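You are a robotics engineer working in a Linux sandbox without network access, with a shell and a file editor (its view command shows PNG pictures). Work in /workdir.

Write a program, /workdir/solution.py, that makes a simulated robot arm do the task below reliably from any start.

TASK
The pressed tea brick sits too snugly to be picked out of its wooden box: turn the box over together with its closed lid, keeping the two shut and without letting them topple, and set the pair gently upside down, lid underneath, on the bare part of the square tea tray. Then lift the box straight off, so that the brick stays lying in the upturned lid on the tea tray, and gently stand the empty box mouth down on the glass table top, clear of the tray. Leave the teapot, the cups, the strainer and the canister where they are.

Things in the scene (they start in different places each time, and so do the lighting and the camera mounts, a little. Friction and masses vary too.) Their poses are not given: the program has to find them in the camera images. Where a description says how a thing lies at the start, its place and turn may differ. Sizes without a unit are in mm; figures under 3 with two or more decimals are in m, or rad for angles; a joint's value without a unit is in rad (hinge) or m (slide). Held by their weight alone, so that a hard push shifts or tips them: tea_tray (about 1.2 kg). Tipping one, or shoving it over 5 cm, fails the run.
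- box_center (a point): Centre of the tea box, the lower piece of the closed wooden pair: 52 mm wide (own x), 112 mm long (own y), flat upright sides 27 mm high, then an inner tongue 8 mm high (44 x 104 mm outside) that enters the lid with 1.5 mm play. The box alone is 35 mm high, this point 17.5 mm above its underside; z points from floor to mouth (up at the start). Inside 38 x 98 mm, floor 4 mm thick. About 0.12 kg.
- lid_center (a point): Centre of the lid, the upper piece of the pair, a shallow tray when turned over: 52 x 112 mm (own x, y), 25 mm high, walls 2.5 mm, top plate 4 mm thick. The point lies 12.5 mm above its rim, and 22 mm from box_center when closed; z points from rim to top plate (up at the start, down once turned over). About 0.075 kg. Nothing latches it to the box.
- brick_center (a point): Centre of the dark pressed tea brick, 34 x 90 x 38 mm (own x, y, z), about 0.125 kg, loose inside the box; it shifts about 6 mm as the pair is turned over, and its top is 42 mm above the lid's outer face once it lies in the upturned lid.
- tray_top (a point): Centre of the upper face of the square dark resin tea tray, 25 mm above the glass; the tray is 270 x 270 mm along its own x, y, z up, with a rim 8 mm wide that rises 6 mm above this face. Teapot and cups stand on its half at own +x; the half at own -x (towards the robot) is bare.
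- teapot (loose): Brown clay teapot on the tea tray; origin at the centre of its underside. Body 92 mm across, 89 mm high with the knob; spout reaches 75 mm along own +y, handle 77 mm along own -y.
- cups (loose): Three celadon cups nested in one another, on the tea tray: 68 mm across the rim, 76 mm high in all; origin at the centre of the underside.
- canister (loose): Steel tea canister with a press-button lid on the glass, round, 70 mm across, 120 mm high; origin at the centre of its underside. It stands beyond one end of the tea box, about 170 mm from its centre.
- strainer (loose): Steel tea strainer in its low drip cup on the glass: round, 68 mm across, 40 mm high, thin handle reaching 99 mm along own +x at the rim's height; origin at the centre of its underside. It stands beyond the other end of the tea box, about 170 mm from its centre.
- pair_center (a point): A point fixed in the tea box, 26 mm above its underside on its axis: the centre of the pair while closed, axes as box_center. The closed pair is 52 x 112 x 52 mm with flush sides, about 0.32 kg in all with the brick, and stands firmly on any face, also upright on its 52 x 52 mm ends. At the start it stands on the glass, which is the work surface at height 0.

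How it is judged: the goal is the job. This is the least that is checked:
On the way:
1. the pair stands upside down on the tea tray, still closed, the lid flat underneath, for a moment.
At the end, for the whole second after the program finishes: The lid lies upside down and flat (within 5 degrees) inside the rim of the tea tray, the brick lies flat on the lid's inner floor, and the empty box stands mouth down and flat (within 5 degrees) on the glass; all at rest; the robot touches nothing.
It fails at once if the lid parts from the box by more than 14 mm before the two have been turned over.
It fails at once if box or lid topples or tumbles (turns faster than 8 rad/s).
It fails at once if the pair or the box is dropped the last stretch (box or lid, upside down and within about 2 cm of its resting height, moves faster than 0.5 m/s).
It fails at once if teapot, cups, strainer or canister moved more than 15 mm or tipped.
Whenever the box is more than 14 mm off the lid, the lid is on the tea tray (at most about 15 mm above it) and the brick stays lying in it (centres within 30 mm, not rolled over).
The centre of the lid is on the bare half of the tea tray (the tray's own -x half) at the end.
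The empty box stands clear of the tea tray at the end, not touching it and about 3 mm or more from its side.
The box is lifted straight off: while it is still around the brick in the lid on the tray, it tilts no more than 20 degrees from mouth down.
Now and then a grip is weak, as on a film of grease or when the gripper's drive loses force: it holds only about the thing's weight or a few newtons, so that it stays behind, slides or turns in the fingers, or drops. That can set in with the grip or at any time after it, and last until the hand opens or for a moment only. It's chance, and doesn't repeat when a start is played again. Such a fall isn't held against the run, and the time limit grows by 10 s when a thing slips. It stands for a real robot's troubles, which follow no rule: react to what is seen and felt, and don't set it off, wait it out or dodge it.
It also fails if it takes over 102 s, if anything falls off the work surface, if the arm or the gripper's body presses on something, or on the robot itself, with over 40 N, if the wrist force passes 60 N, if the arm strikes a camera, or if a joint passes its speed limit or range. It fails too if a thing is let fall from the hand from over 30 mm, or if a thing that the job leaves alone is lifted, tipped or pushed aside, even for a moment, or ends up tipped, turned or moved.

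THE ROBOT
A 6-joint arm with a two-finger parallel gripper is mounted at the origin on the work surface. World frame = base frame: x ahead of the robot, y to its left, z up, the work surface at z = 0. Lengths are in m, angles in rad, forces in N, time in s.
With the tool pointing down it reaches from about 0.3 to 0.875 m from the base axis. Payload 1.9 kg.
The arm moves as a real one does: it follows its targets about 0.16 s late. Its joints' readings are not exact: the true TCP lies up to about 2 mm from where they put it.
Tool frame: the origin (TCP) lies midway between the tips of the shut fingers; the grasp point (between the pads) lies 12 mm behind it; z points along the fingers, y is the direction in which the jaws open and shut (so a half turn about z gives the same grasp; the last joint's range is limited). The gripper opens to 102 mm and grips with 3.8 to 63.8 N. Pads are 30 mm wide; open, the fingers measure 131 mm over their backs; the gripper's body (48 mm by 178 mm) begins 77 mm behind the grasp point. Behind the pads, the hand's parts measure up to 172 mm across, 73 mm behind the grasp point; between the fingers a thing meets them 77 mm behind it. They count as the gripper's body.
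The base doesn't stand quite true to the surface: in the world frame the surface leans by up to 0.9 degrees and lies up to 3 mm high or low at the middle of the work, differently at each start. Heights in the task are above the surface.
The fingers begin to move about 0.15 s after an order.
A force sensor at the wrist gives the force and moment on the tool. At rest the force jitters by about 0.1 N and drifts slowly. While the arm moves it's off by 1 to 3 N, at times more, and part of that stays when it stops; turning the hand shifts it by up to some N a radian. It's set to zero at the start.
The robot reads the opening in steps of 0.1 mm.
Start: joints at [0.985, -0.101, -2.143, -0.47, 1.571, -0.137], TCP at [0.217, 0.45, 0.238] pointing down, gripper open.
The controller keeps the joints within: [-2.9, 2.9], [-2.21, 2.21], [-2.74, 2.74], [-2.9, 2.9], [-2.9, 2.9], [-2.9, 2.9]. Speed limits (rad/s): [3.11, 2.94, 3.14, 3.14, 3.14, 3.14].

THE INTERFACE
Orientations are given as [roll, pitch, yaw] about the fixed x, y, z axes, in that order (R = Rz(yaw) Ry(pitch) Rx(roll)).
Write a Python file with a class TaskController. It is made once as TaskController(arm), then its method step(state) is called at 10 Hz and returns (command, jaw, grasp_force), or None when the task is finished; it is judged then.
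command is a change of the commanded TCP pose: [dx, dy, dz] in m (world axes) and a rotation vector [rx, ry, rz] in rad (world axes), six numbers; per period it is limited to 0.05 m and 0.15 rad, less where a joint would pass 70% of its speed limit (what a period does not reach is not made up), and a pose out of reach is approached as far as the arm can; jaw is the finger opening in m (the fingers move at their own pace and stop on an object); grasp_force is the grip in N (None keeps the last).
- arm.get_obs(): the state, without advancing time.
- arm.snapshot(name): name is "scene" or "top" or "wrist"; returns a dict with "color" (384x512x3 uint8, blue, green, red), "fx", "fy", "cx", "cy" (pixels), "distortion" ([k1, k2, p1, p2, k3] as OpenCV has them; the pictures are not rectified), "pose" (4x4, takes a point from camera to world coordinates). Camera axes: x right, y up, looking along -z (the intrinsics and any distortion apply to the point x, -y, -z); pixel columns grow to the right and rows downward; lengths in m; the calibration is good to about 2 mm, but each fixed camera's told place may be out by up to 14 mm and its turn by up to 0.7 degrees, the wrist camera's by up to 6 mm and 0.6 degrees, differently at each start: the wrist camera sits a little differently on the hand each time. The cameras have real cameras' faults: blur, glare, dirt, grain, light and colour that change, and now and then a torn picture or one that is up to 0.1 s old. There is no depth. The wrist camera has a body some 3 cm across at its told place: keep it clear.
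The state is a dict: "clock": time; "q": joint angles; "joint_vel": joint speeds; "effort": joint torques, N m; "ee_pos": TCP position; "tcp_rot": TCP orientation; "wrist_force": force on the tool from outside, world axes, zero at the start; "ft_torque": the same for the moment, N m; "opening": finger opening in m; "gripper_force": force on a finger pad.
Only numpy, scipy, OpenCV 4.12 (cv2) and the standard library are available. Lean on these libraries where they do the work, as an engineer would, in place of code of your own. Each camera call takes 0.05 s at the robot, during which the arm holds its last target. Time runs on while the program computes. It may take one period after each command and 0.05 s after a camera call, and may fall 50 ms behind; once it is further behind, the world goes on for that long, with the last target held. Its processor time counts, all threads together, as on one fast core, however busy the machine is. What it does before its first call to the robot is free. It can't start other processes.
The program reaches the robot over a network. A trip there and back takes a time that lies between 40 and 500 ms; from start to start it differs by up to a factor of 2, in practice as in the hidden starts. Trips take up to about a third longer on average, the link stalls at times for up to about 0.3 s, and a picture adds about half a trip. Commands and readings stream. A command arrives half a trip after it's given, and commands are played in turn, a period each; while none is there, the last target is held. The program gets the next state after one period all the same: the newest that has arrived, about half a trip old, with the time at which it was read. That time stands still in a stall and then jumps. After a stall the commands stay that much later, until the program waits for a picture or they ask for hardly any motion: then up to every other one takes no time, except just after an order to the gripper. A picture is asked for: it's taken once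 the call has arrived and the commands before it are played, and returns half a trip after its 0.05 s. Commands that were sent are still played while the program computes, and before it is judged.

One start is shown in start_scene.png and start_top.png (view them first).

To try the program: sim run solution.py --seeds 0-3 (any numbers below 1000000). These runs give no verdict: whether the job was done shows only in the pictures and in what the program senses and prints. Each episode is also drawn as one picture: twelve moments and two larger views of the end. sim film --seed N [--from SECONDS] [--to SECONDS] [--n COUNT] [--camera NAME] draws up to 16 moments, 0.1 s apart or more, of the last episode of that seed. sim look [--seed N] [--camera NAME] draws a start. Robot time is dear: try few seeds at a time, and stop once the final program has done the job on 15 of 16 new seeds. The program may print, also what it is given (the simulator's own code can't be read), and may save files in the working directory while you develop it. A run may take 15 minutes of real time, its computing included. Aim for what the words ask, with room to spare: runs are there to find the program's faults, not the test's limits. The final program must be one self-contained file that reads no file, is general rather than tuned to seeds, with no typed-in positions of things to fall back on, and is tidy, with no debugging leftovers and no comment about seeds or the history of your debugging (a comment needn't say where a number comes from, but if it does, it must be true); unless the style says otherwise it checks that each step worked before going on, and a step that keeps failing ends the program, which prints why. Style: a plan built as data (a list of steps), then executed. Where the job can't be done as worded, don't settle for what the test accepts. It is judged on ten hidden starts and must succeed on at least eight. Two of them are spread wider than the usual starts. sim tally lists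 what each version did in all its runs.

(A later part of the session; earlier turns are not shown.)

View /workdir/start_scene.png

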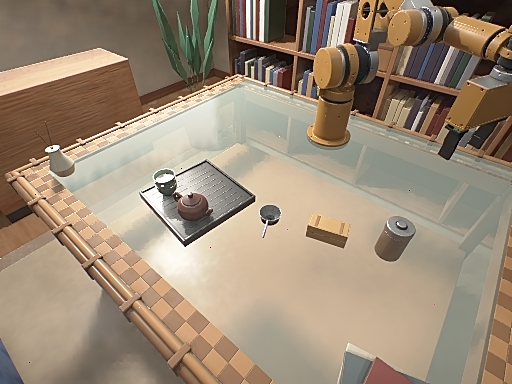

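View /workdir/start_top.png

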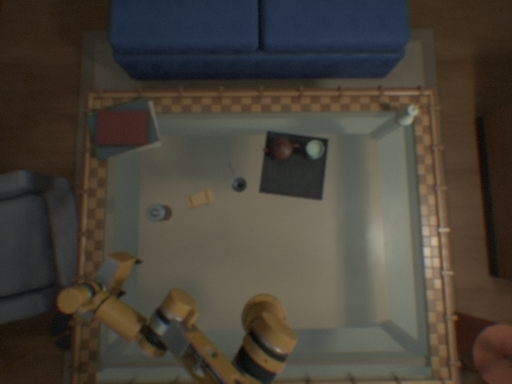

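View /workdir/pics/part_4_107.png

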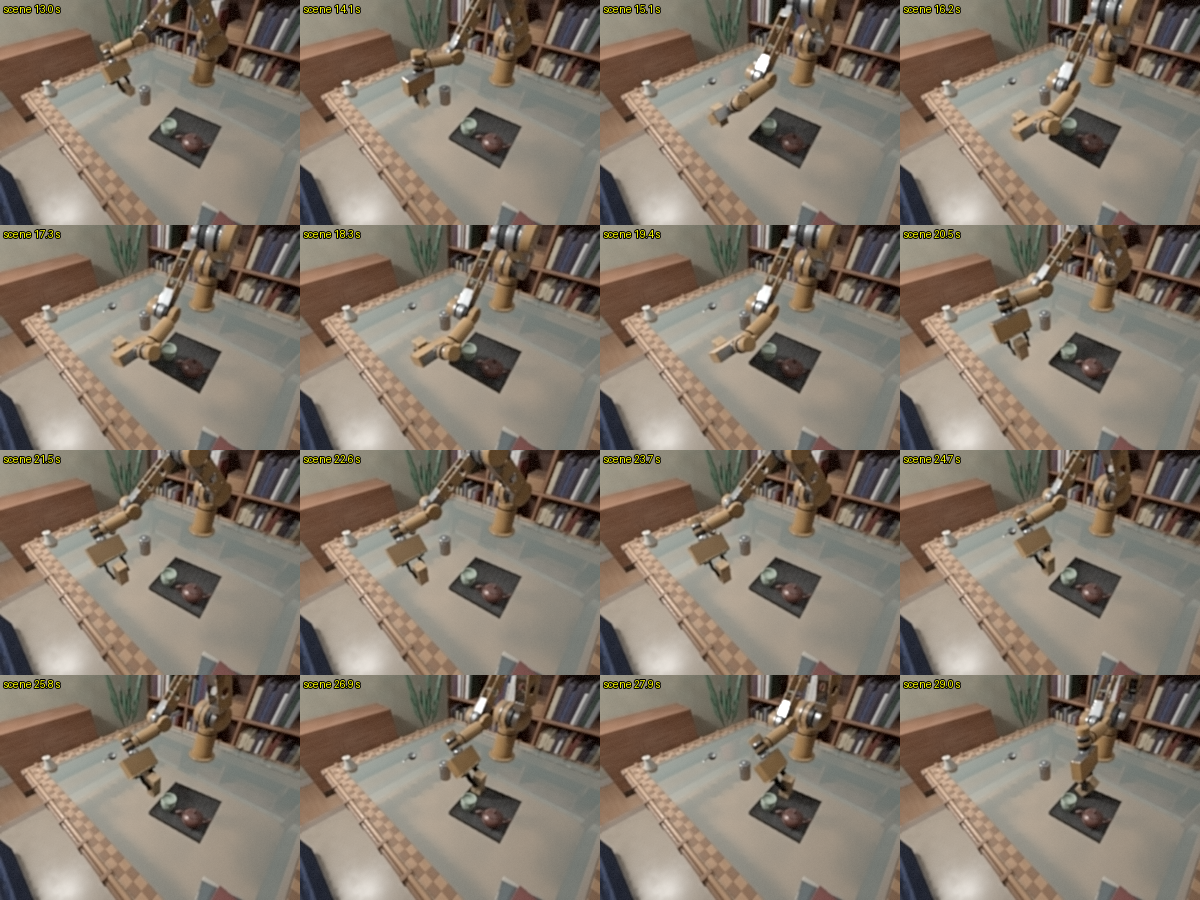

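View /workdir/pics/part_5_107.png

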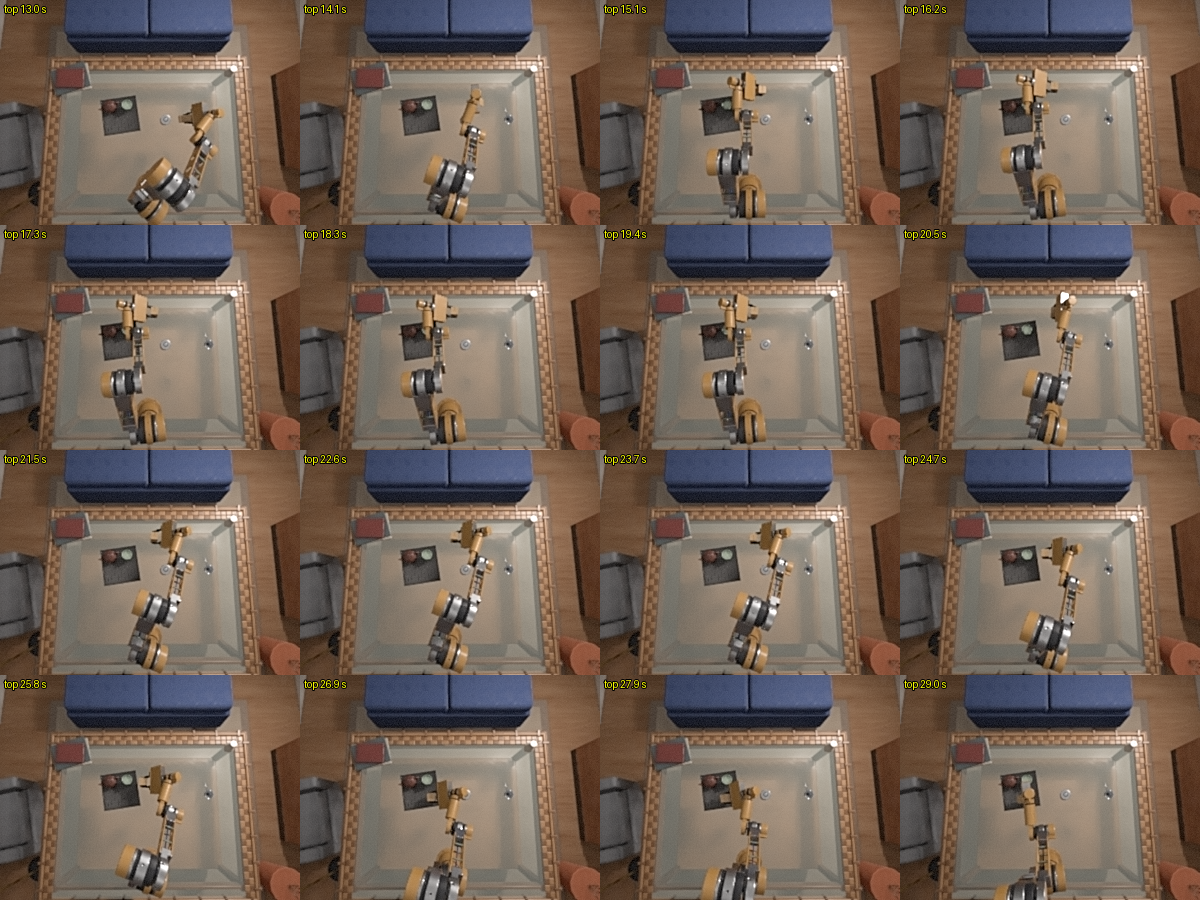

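```bash
cd /workdir && sim run solution.py --seeds 108-111
```

```text
seed 108: ran (51.19 s, 0.73 s of it while the program computed)
  peaks (forces smoothed over 0.04 s; joint_speed as a share of its limit): {'wrist_N': 9.13, 'joint_speed': 0.48}
  printed:
    49.6 s: done
seed 109: ran (66.7 s, 1.34 s of it while the program computed)
  peaks (forces smoothed over 0.04 s; joint_speed as a share of its limit): {'wrist_N': 7.69, 'joint_speed': 0.47}
  printed:
    39.2 s: could not lift the box off the lid: the grip has gone weak
    46.0 s: could not lift the box: the grip has gone weak
    65.2 s: done
seed 110: ran (60.23 s, 1.16 s of it while the program computed)
  peaks (forces smoothed over 0.04 s; joint_speed as a share of its limit): {'wrist_N': 10.13, 'joint_speed': 0.46}
  printed:
    39.5 s: could not lift the box off the lid: the grip has gone weak
    58.6 s: done
seed 111: ran (51.63 s, 0.83 s of it while the program computed)
  peaks (forces smoothed over 0.04 s; joint_speed as a share of its limit): {'wrist_N': 12.19, 'joint_speed': 0.45}
  printed:
    50.1 s: done
seed 108 drawn, picture: /workdir/pics/film_45_108.png
seed 109 drawn, picture: /workdir/pics/film_45_109.png
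seed 110 drawn, picture: /workdir/pics/film_45_110.png
seed 111 drawn, picture: /workdir/pics/film_45_111.png
4 run
```

View /workdir/pics/film_45_108.png

View /workdir/pics/film_45_109.png

View /workdir/pics/film_45_110.png

View /workdir/pics/film_45_111.png

```bash
cd /workdir && sim film --seed 109 --from 38 --to 56 --n 16 --camera wrist; sim film --seed 110 --from 38 --to 50 --n 16 --camera wrist
```

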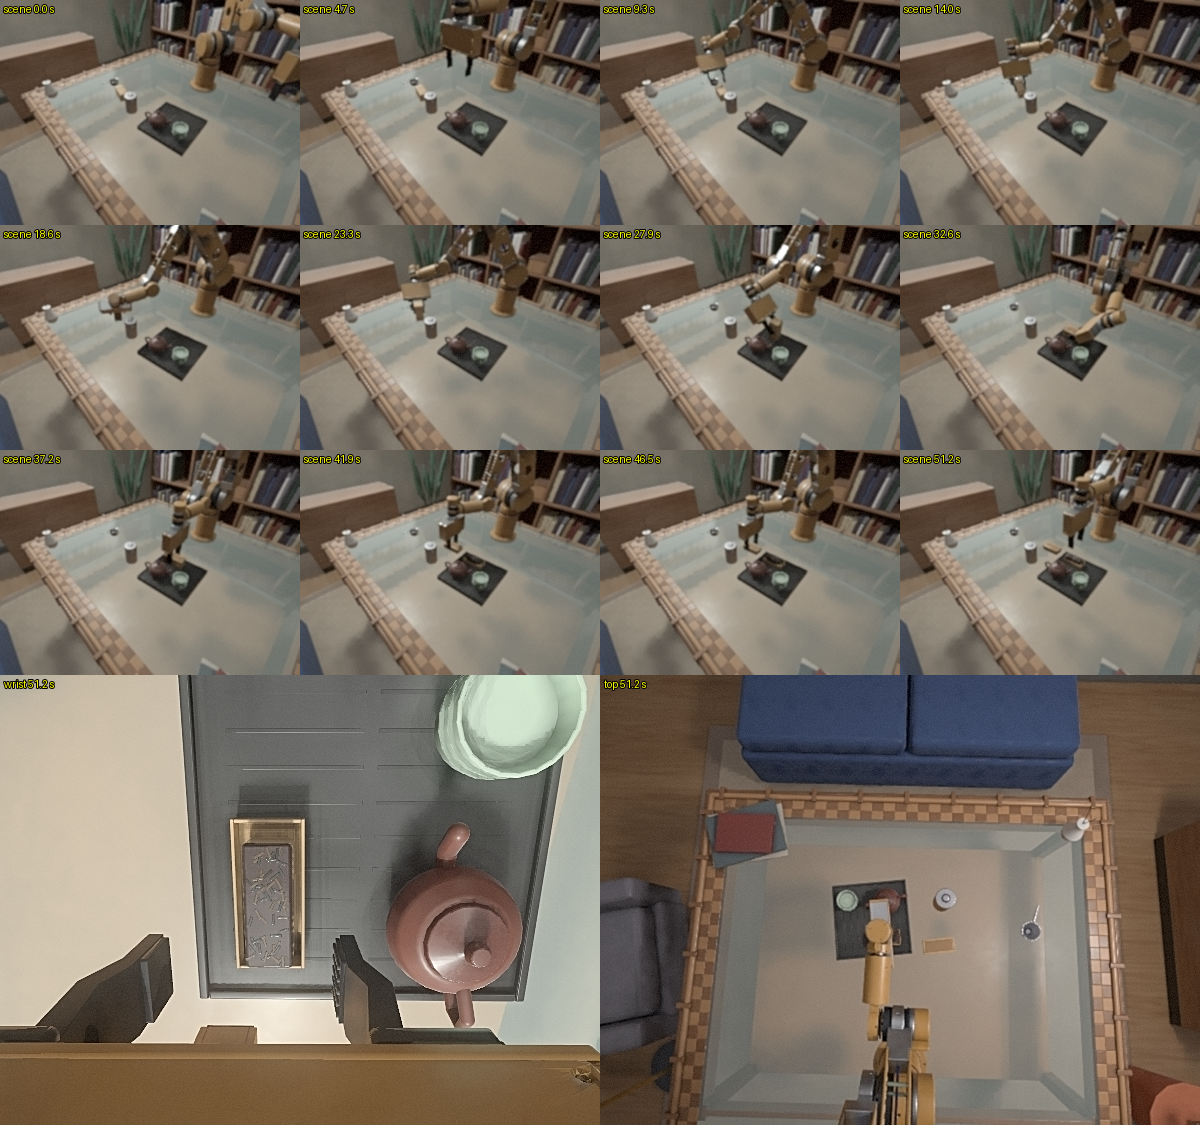

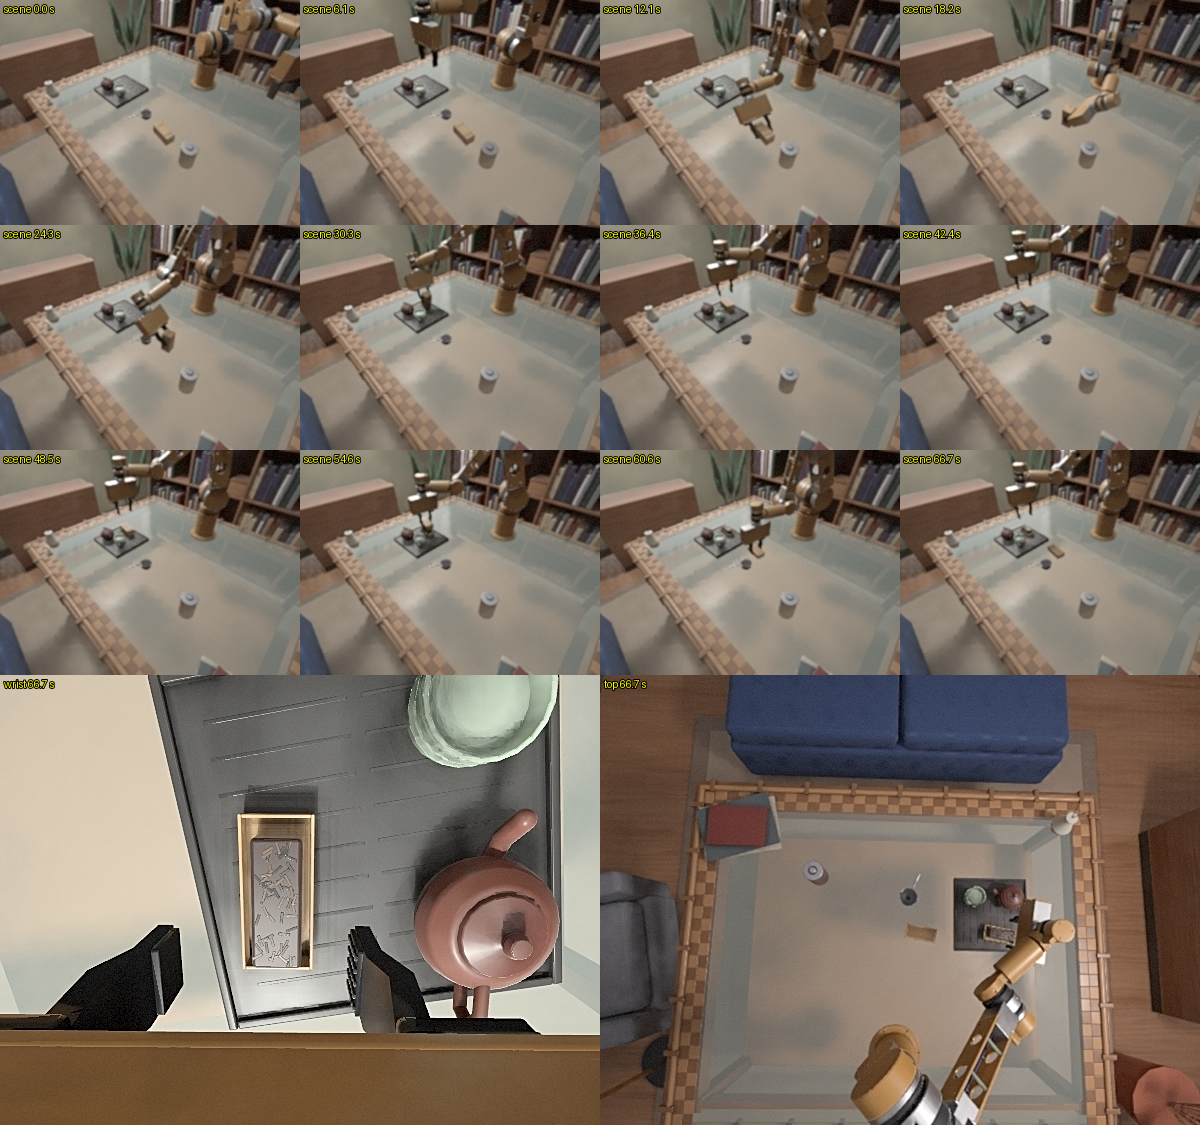

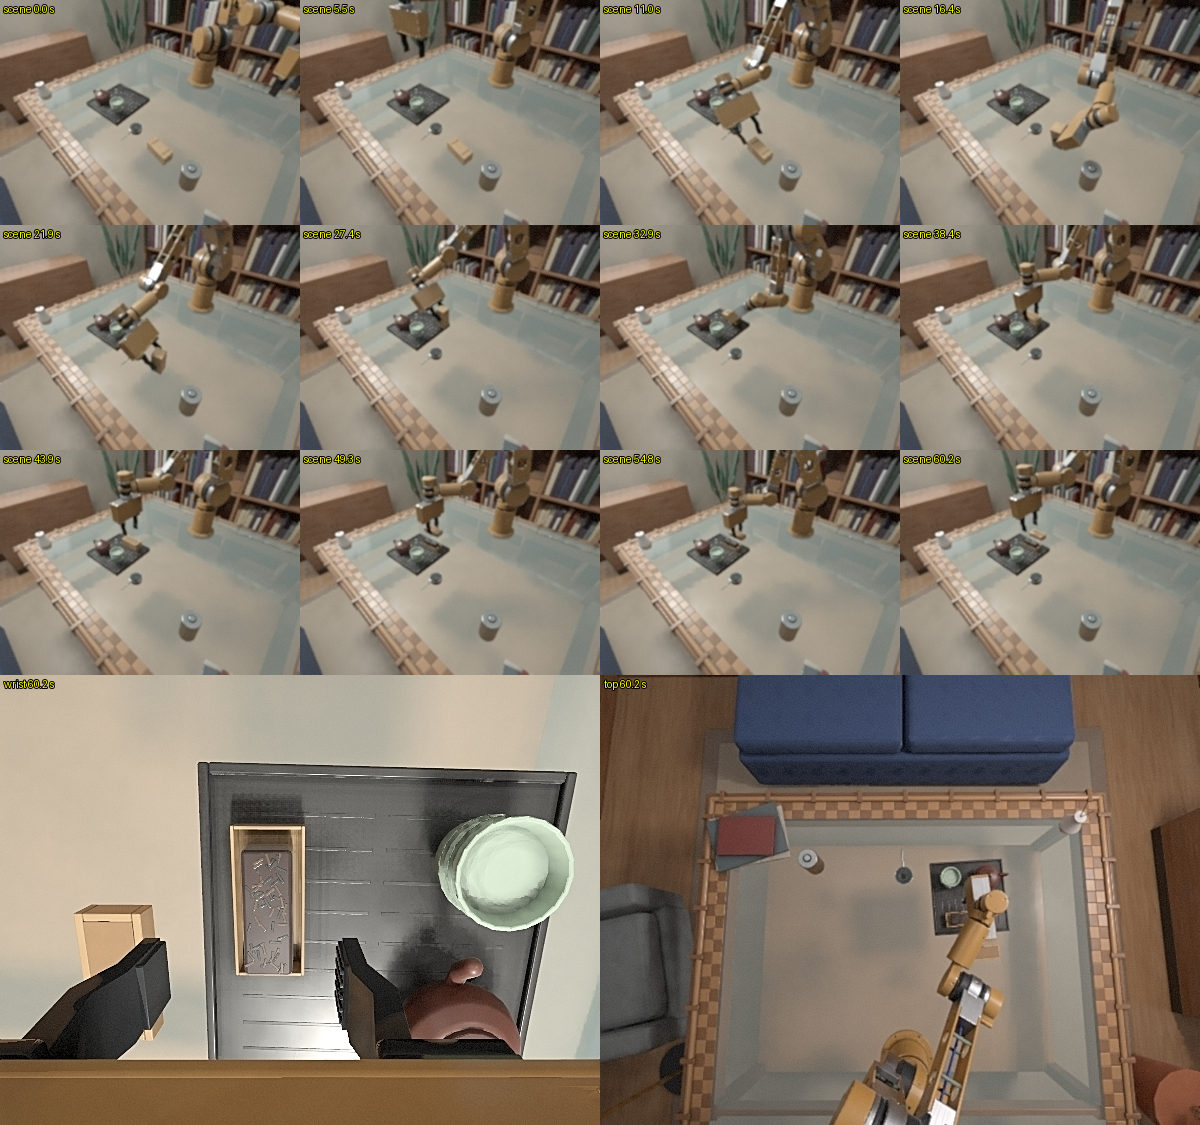

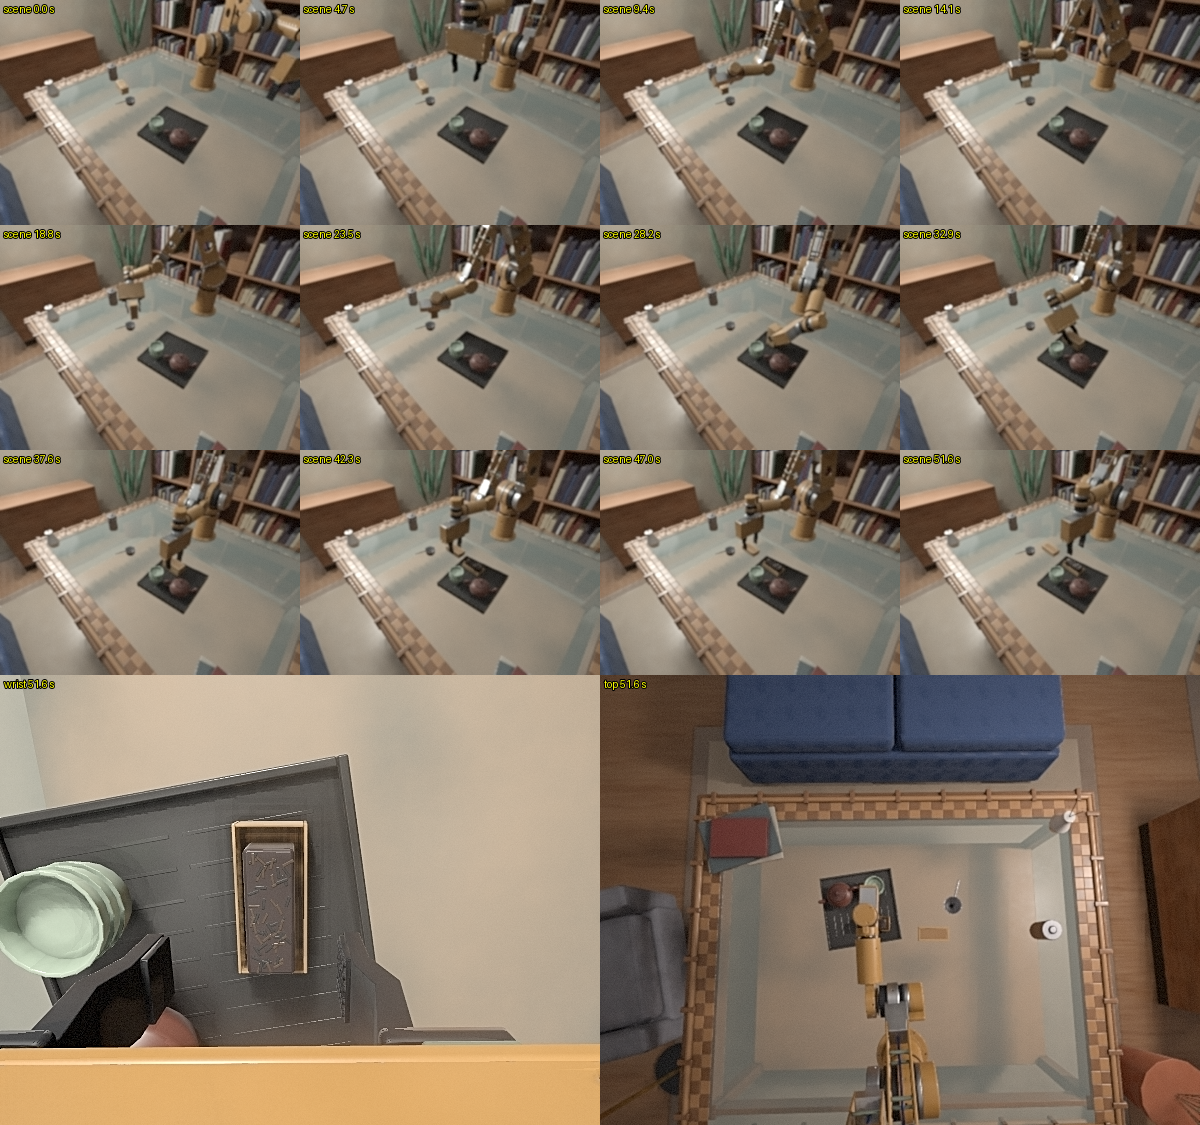

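```text
picture: /workdir/pics/part_6_109.png
picture: /workdir/pics/part_7_110.png
```

View /workdir/pics/part_6_109.png

View /workdir/pics/part_7_110.png

```bash
cd /workdir && sim run solution.py --seeds 112-115
```

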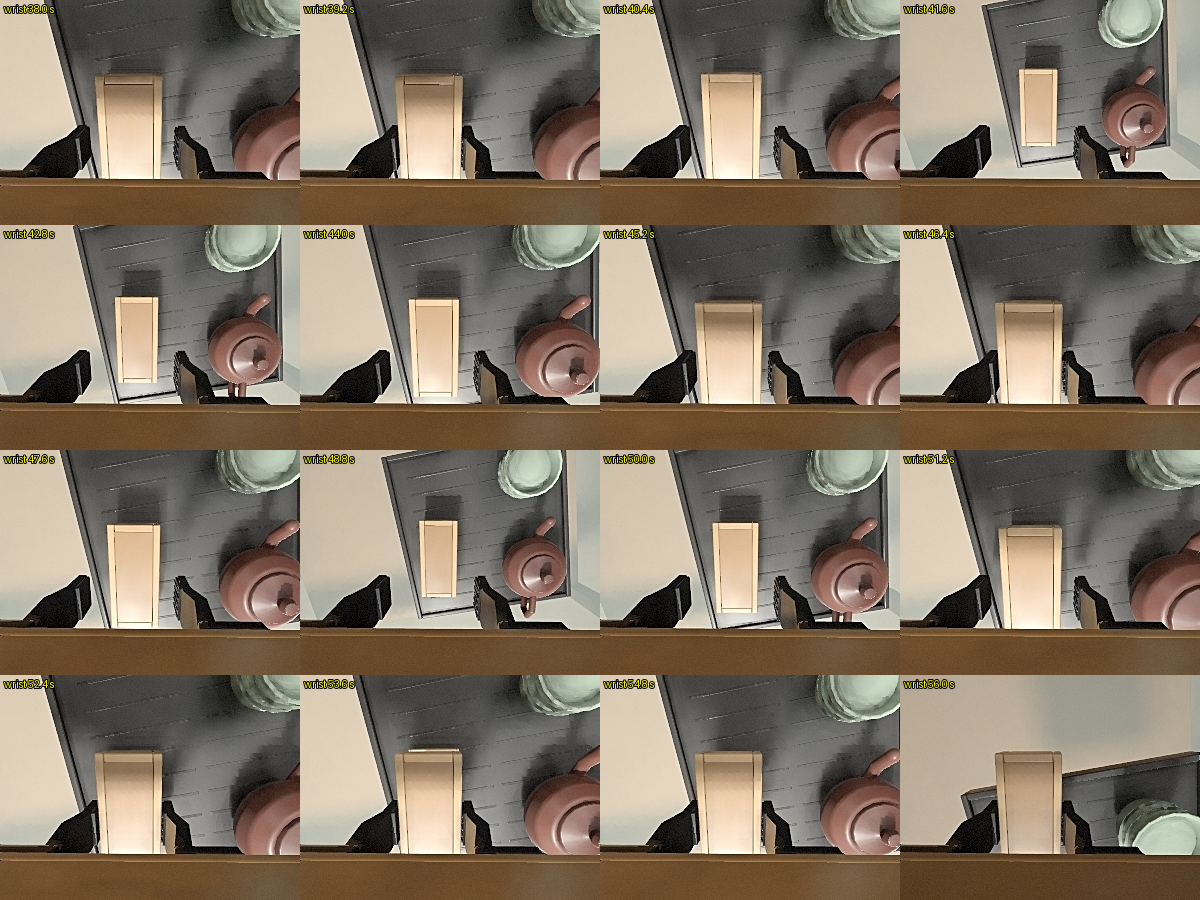

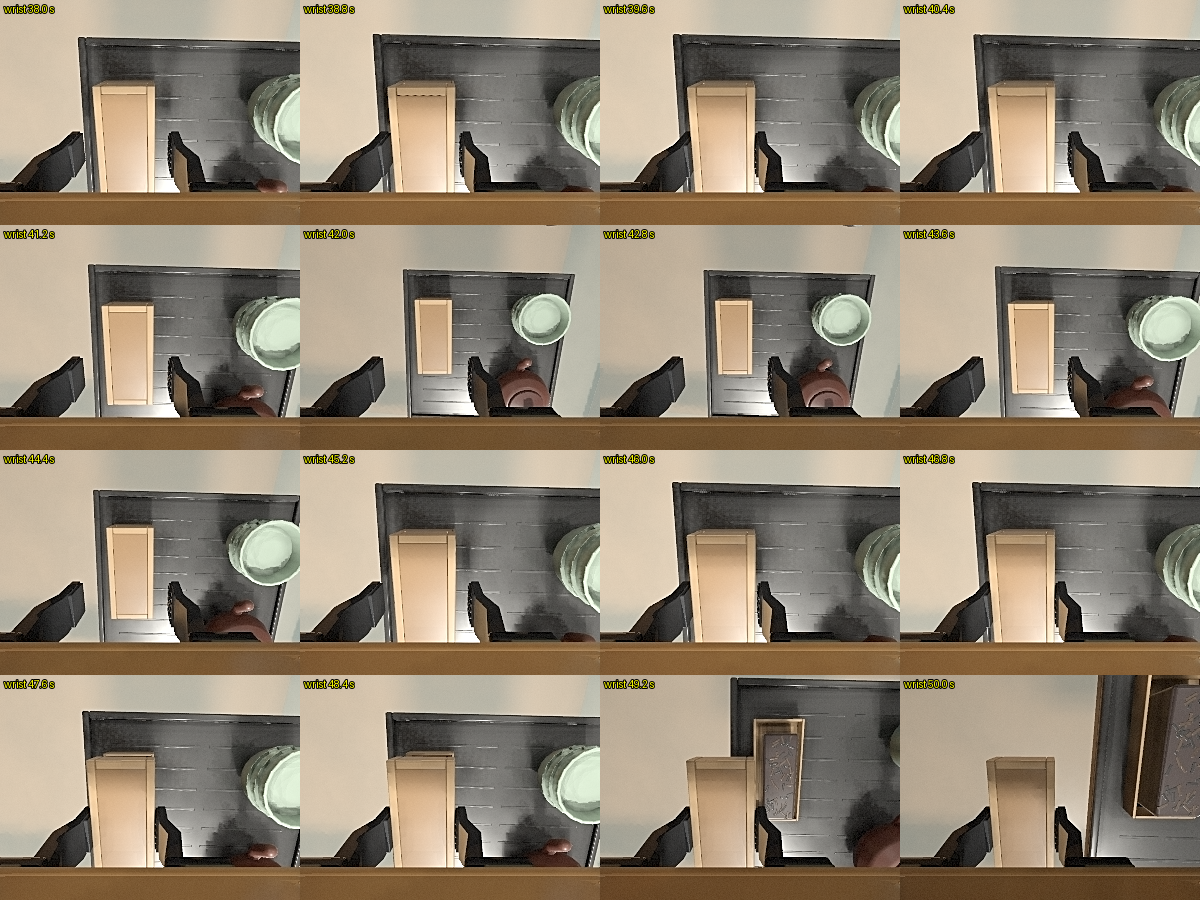

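```text
seed 112: ran (55.41 s, 2.92 s of it while the program computed)
  peaks (forces smoothed over 0.04 s; joint_speed as a share of its limit): {'wrist_N': 12.94, 'joint_speed': 0.48}
  printed:
    53.8 s: done
seed 113: ran (72.32 s, 1.91 s of it while the program computed)
  peaks (forces smoothed over 0.04 s; joint_speed as a share of its limit): {'wrist_N': 11.99, 'joint_speed': 0.42}
  printed:
    25.3 s: could not carry the pair over the tray: it has slid in the fingers
    70.8 s: done
seed 114: ran (53.52 s, 0.85 s of it while the program computed)
  peaks (forces smoothed over 0.04 s; joint_speed as a share of its limit): {'wrist_N': 13.39, 'joint_speed': 0.48}
  printed:
    52.0 s: done
seed 115: ran (62.53 s, 3.43 s of it while the program computed)
  peaks (forces smoothed over 0.04 s; joint_speed as a share of its limit): {'wrist_N': 21.17, 'joint_speed': 0.48}
  printed:
    18.5 s: could not turn the pair on end: its weight has left the hand
    60.9 s: done
seed 112 drawn, picture: /workdir/pics/film_49_112.png
seed 113 drawn, picture: /workdir/pics/film_49_113.png
seed 114 drawn, picture: /workdir/pics/film_49_114.png
seed 115 drawn, picture: /workdir/pics/film_49_115.png
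4 run
```

View /workdir/pics/film_49_112.png

View /workdir/pics/film_49_113.png

View /workdir/pics/film_49_114.png

View /workdir/pics/film_49_115.png

```bash
cd /workdir && sim film --seed 113 --from 22 --to 37 --n 16 --camera wrist; sim film --seed 115 --from 16.5 --to 27 --n 16 --camera wrist
```

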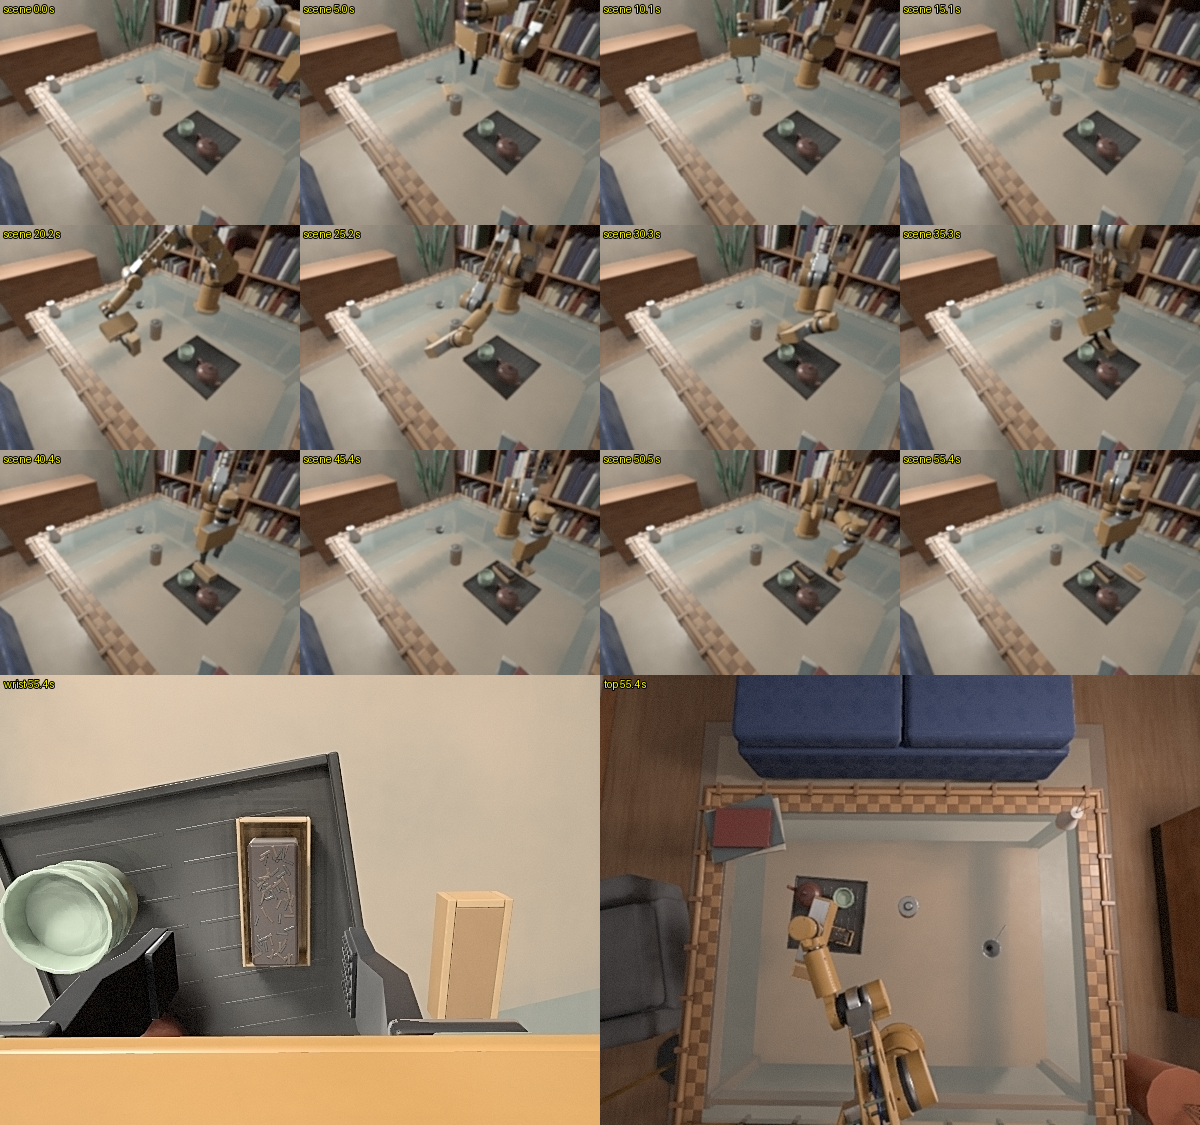

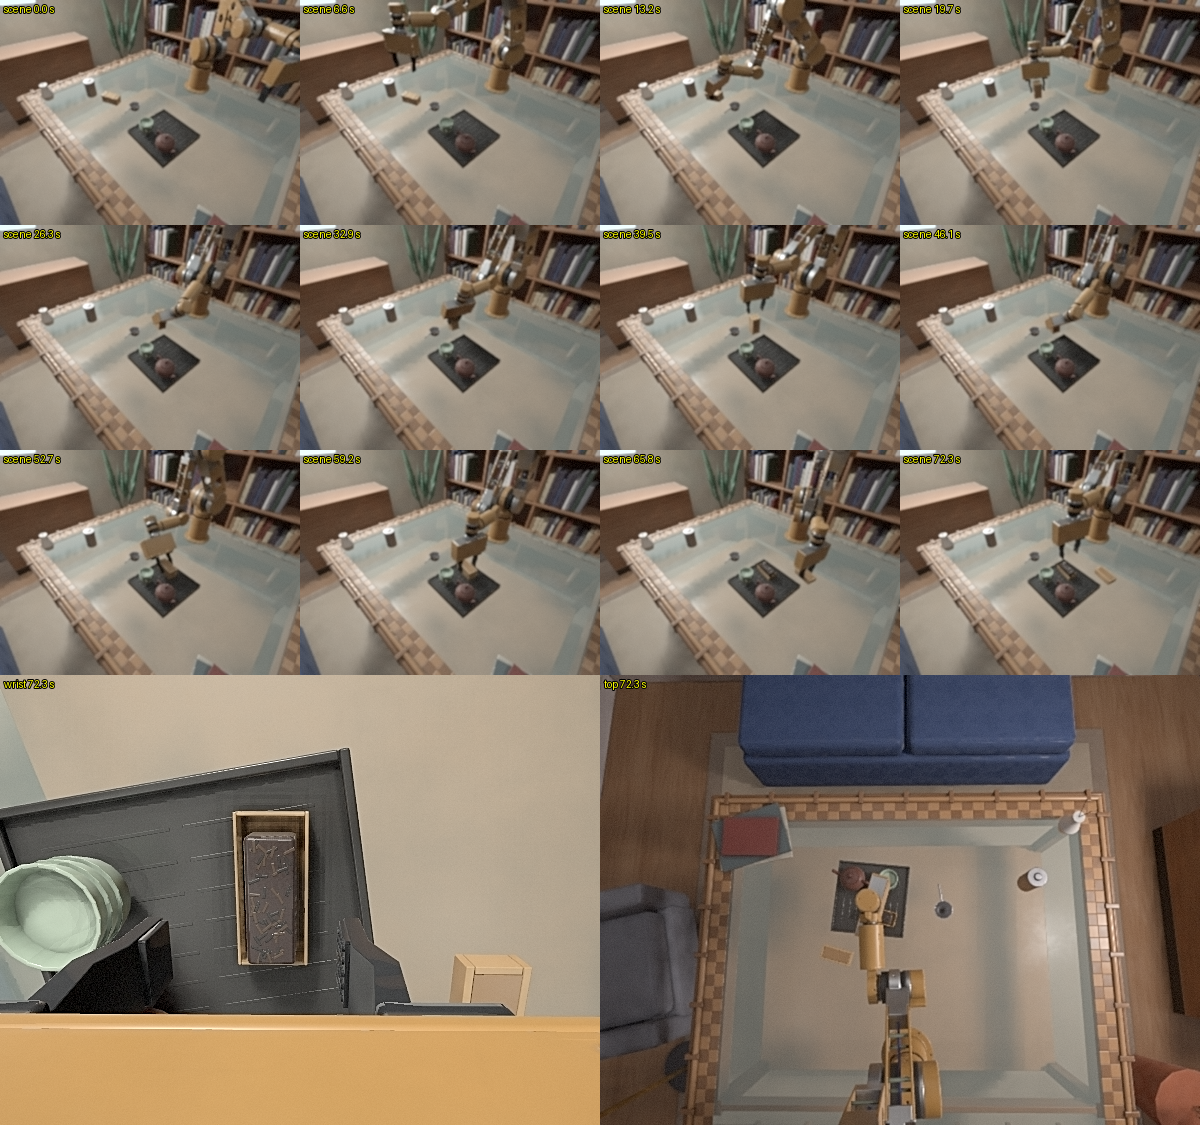

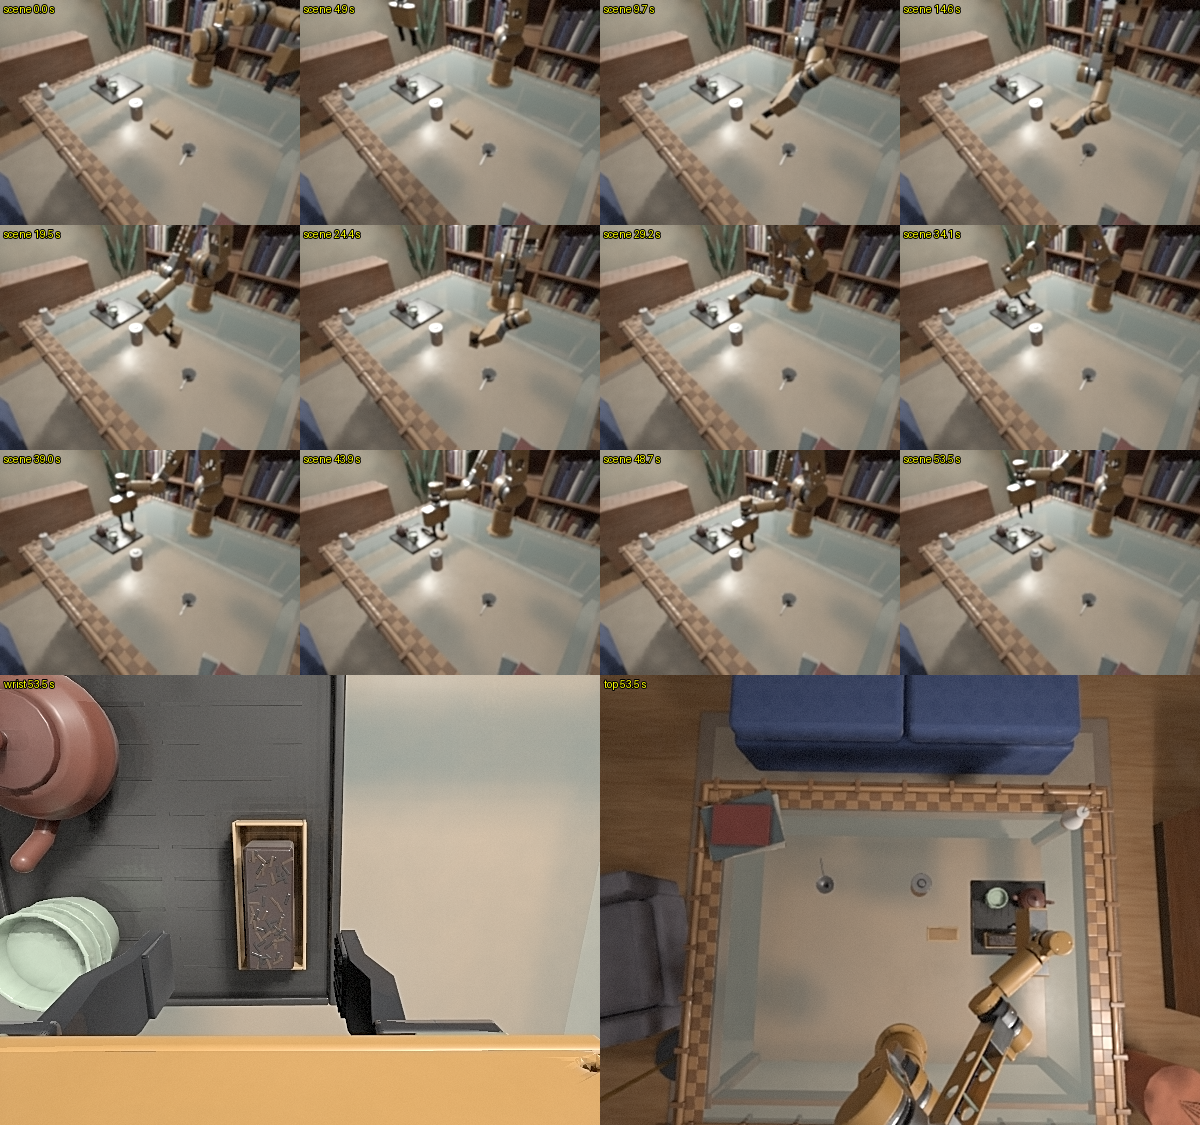

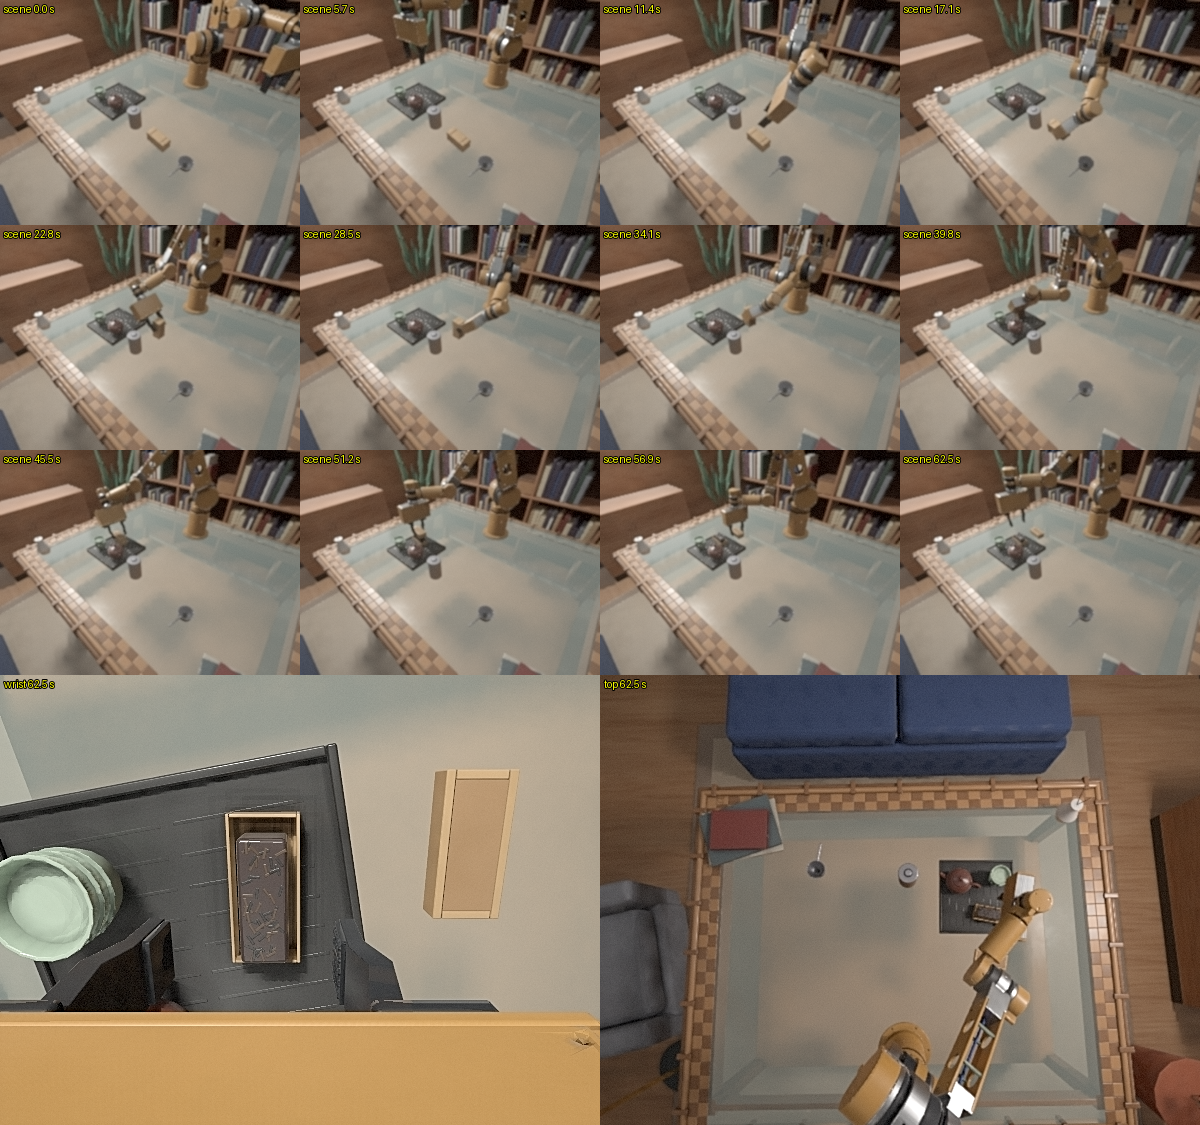

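```text
picture: /workdir/pics/part_8_113.png
picture: /workdir/pics/part_9_115.png
```

View /workdir/pics/part_8_113.png

View /workdir/pics/part_9_115.png

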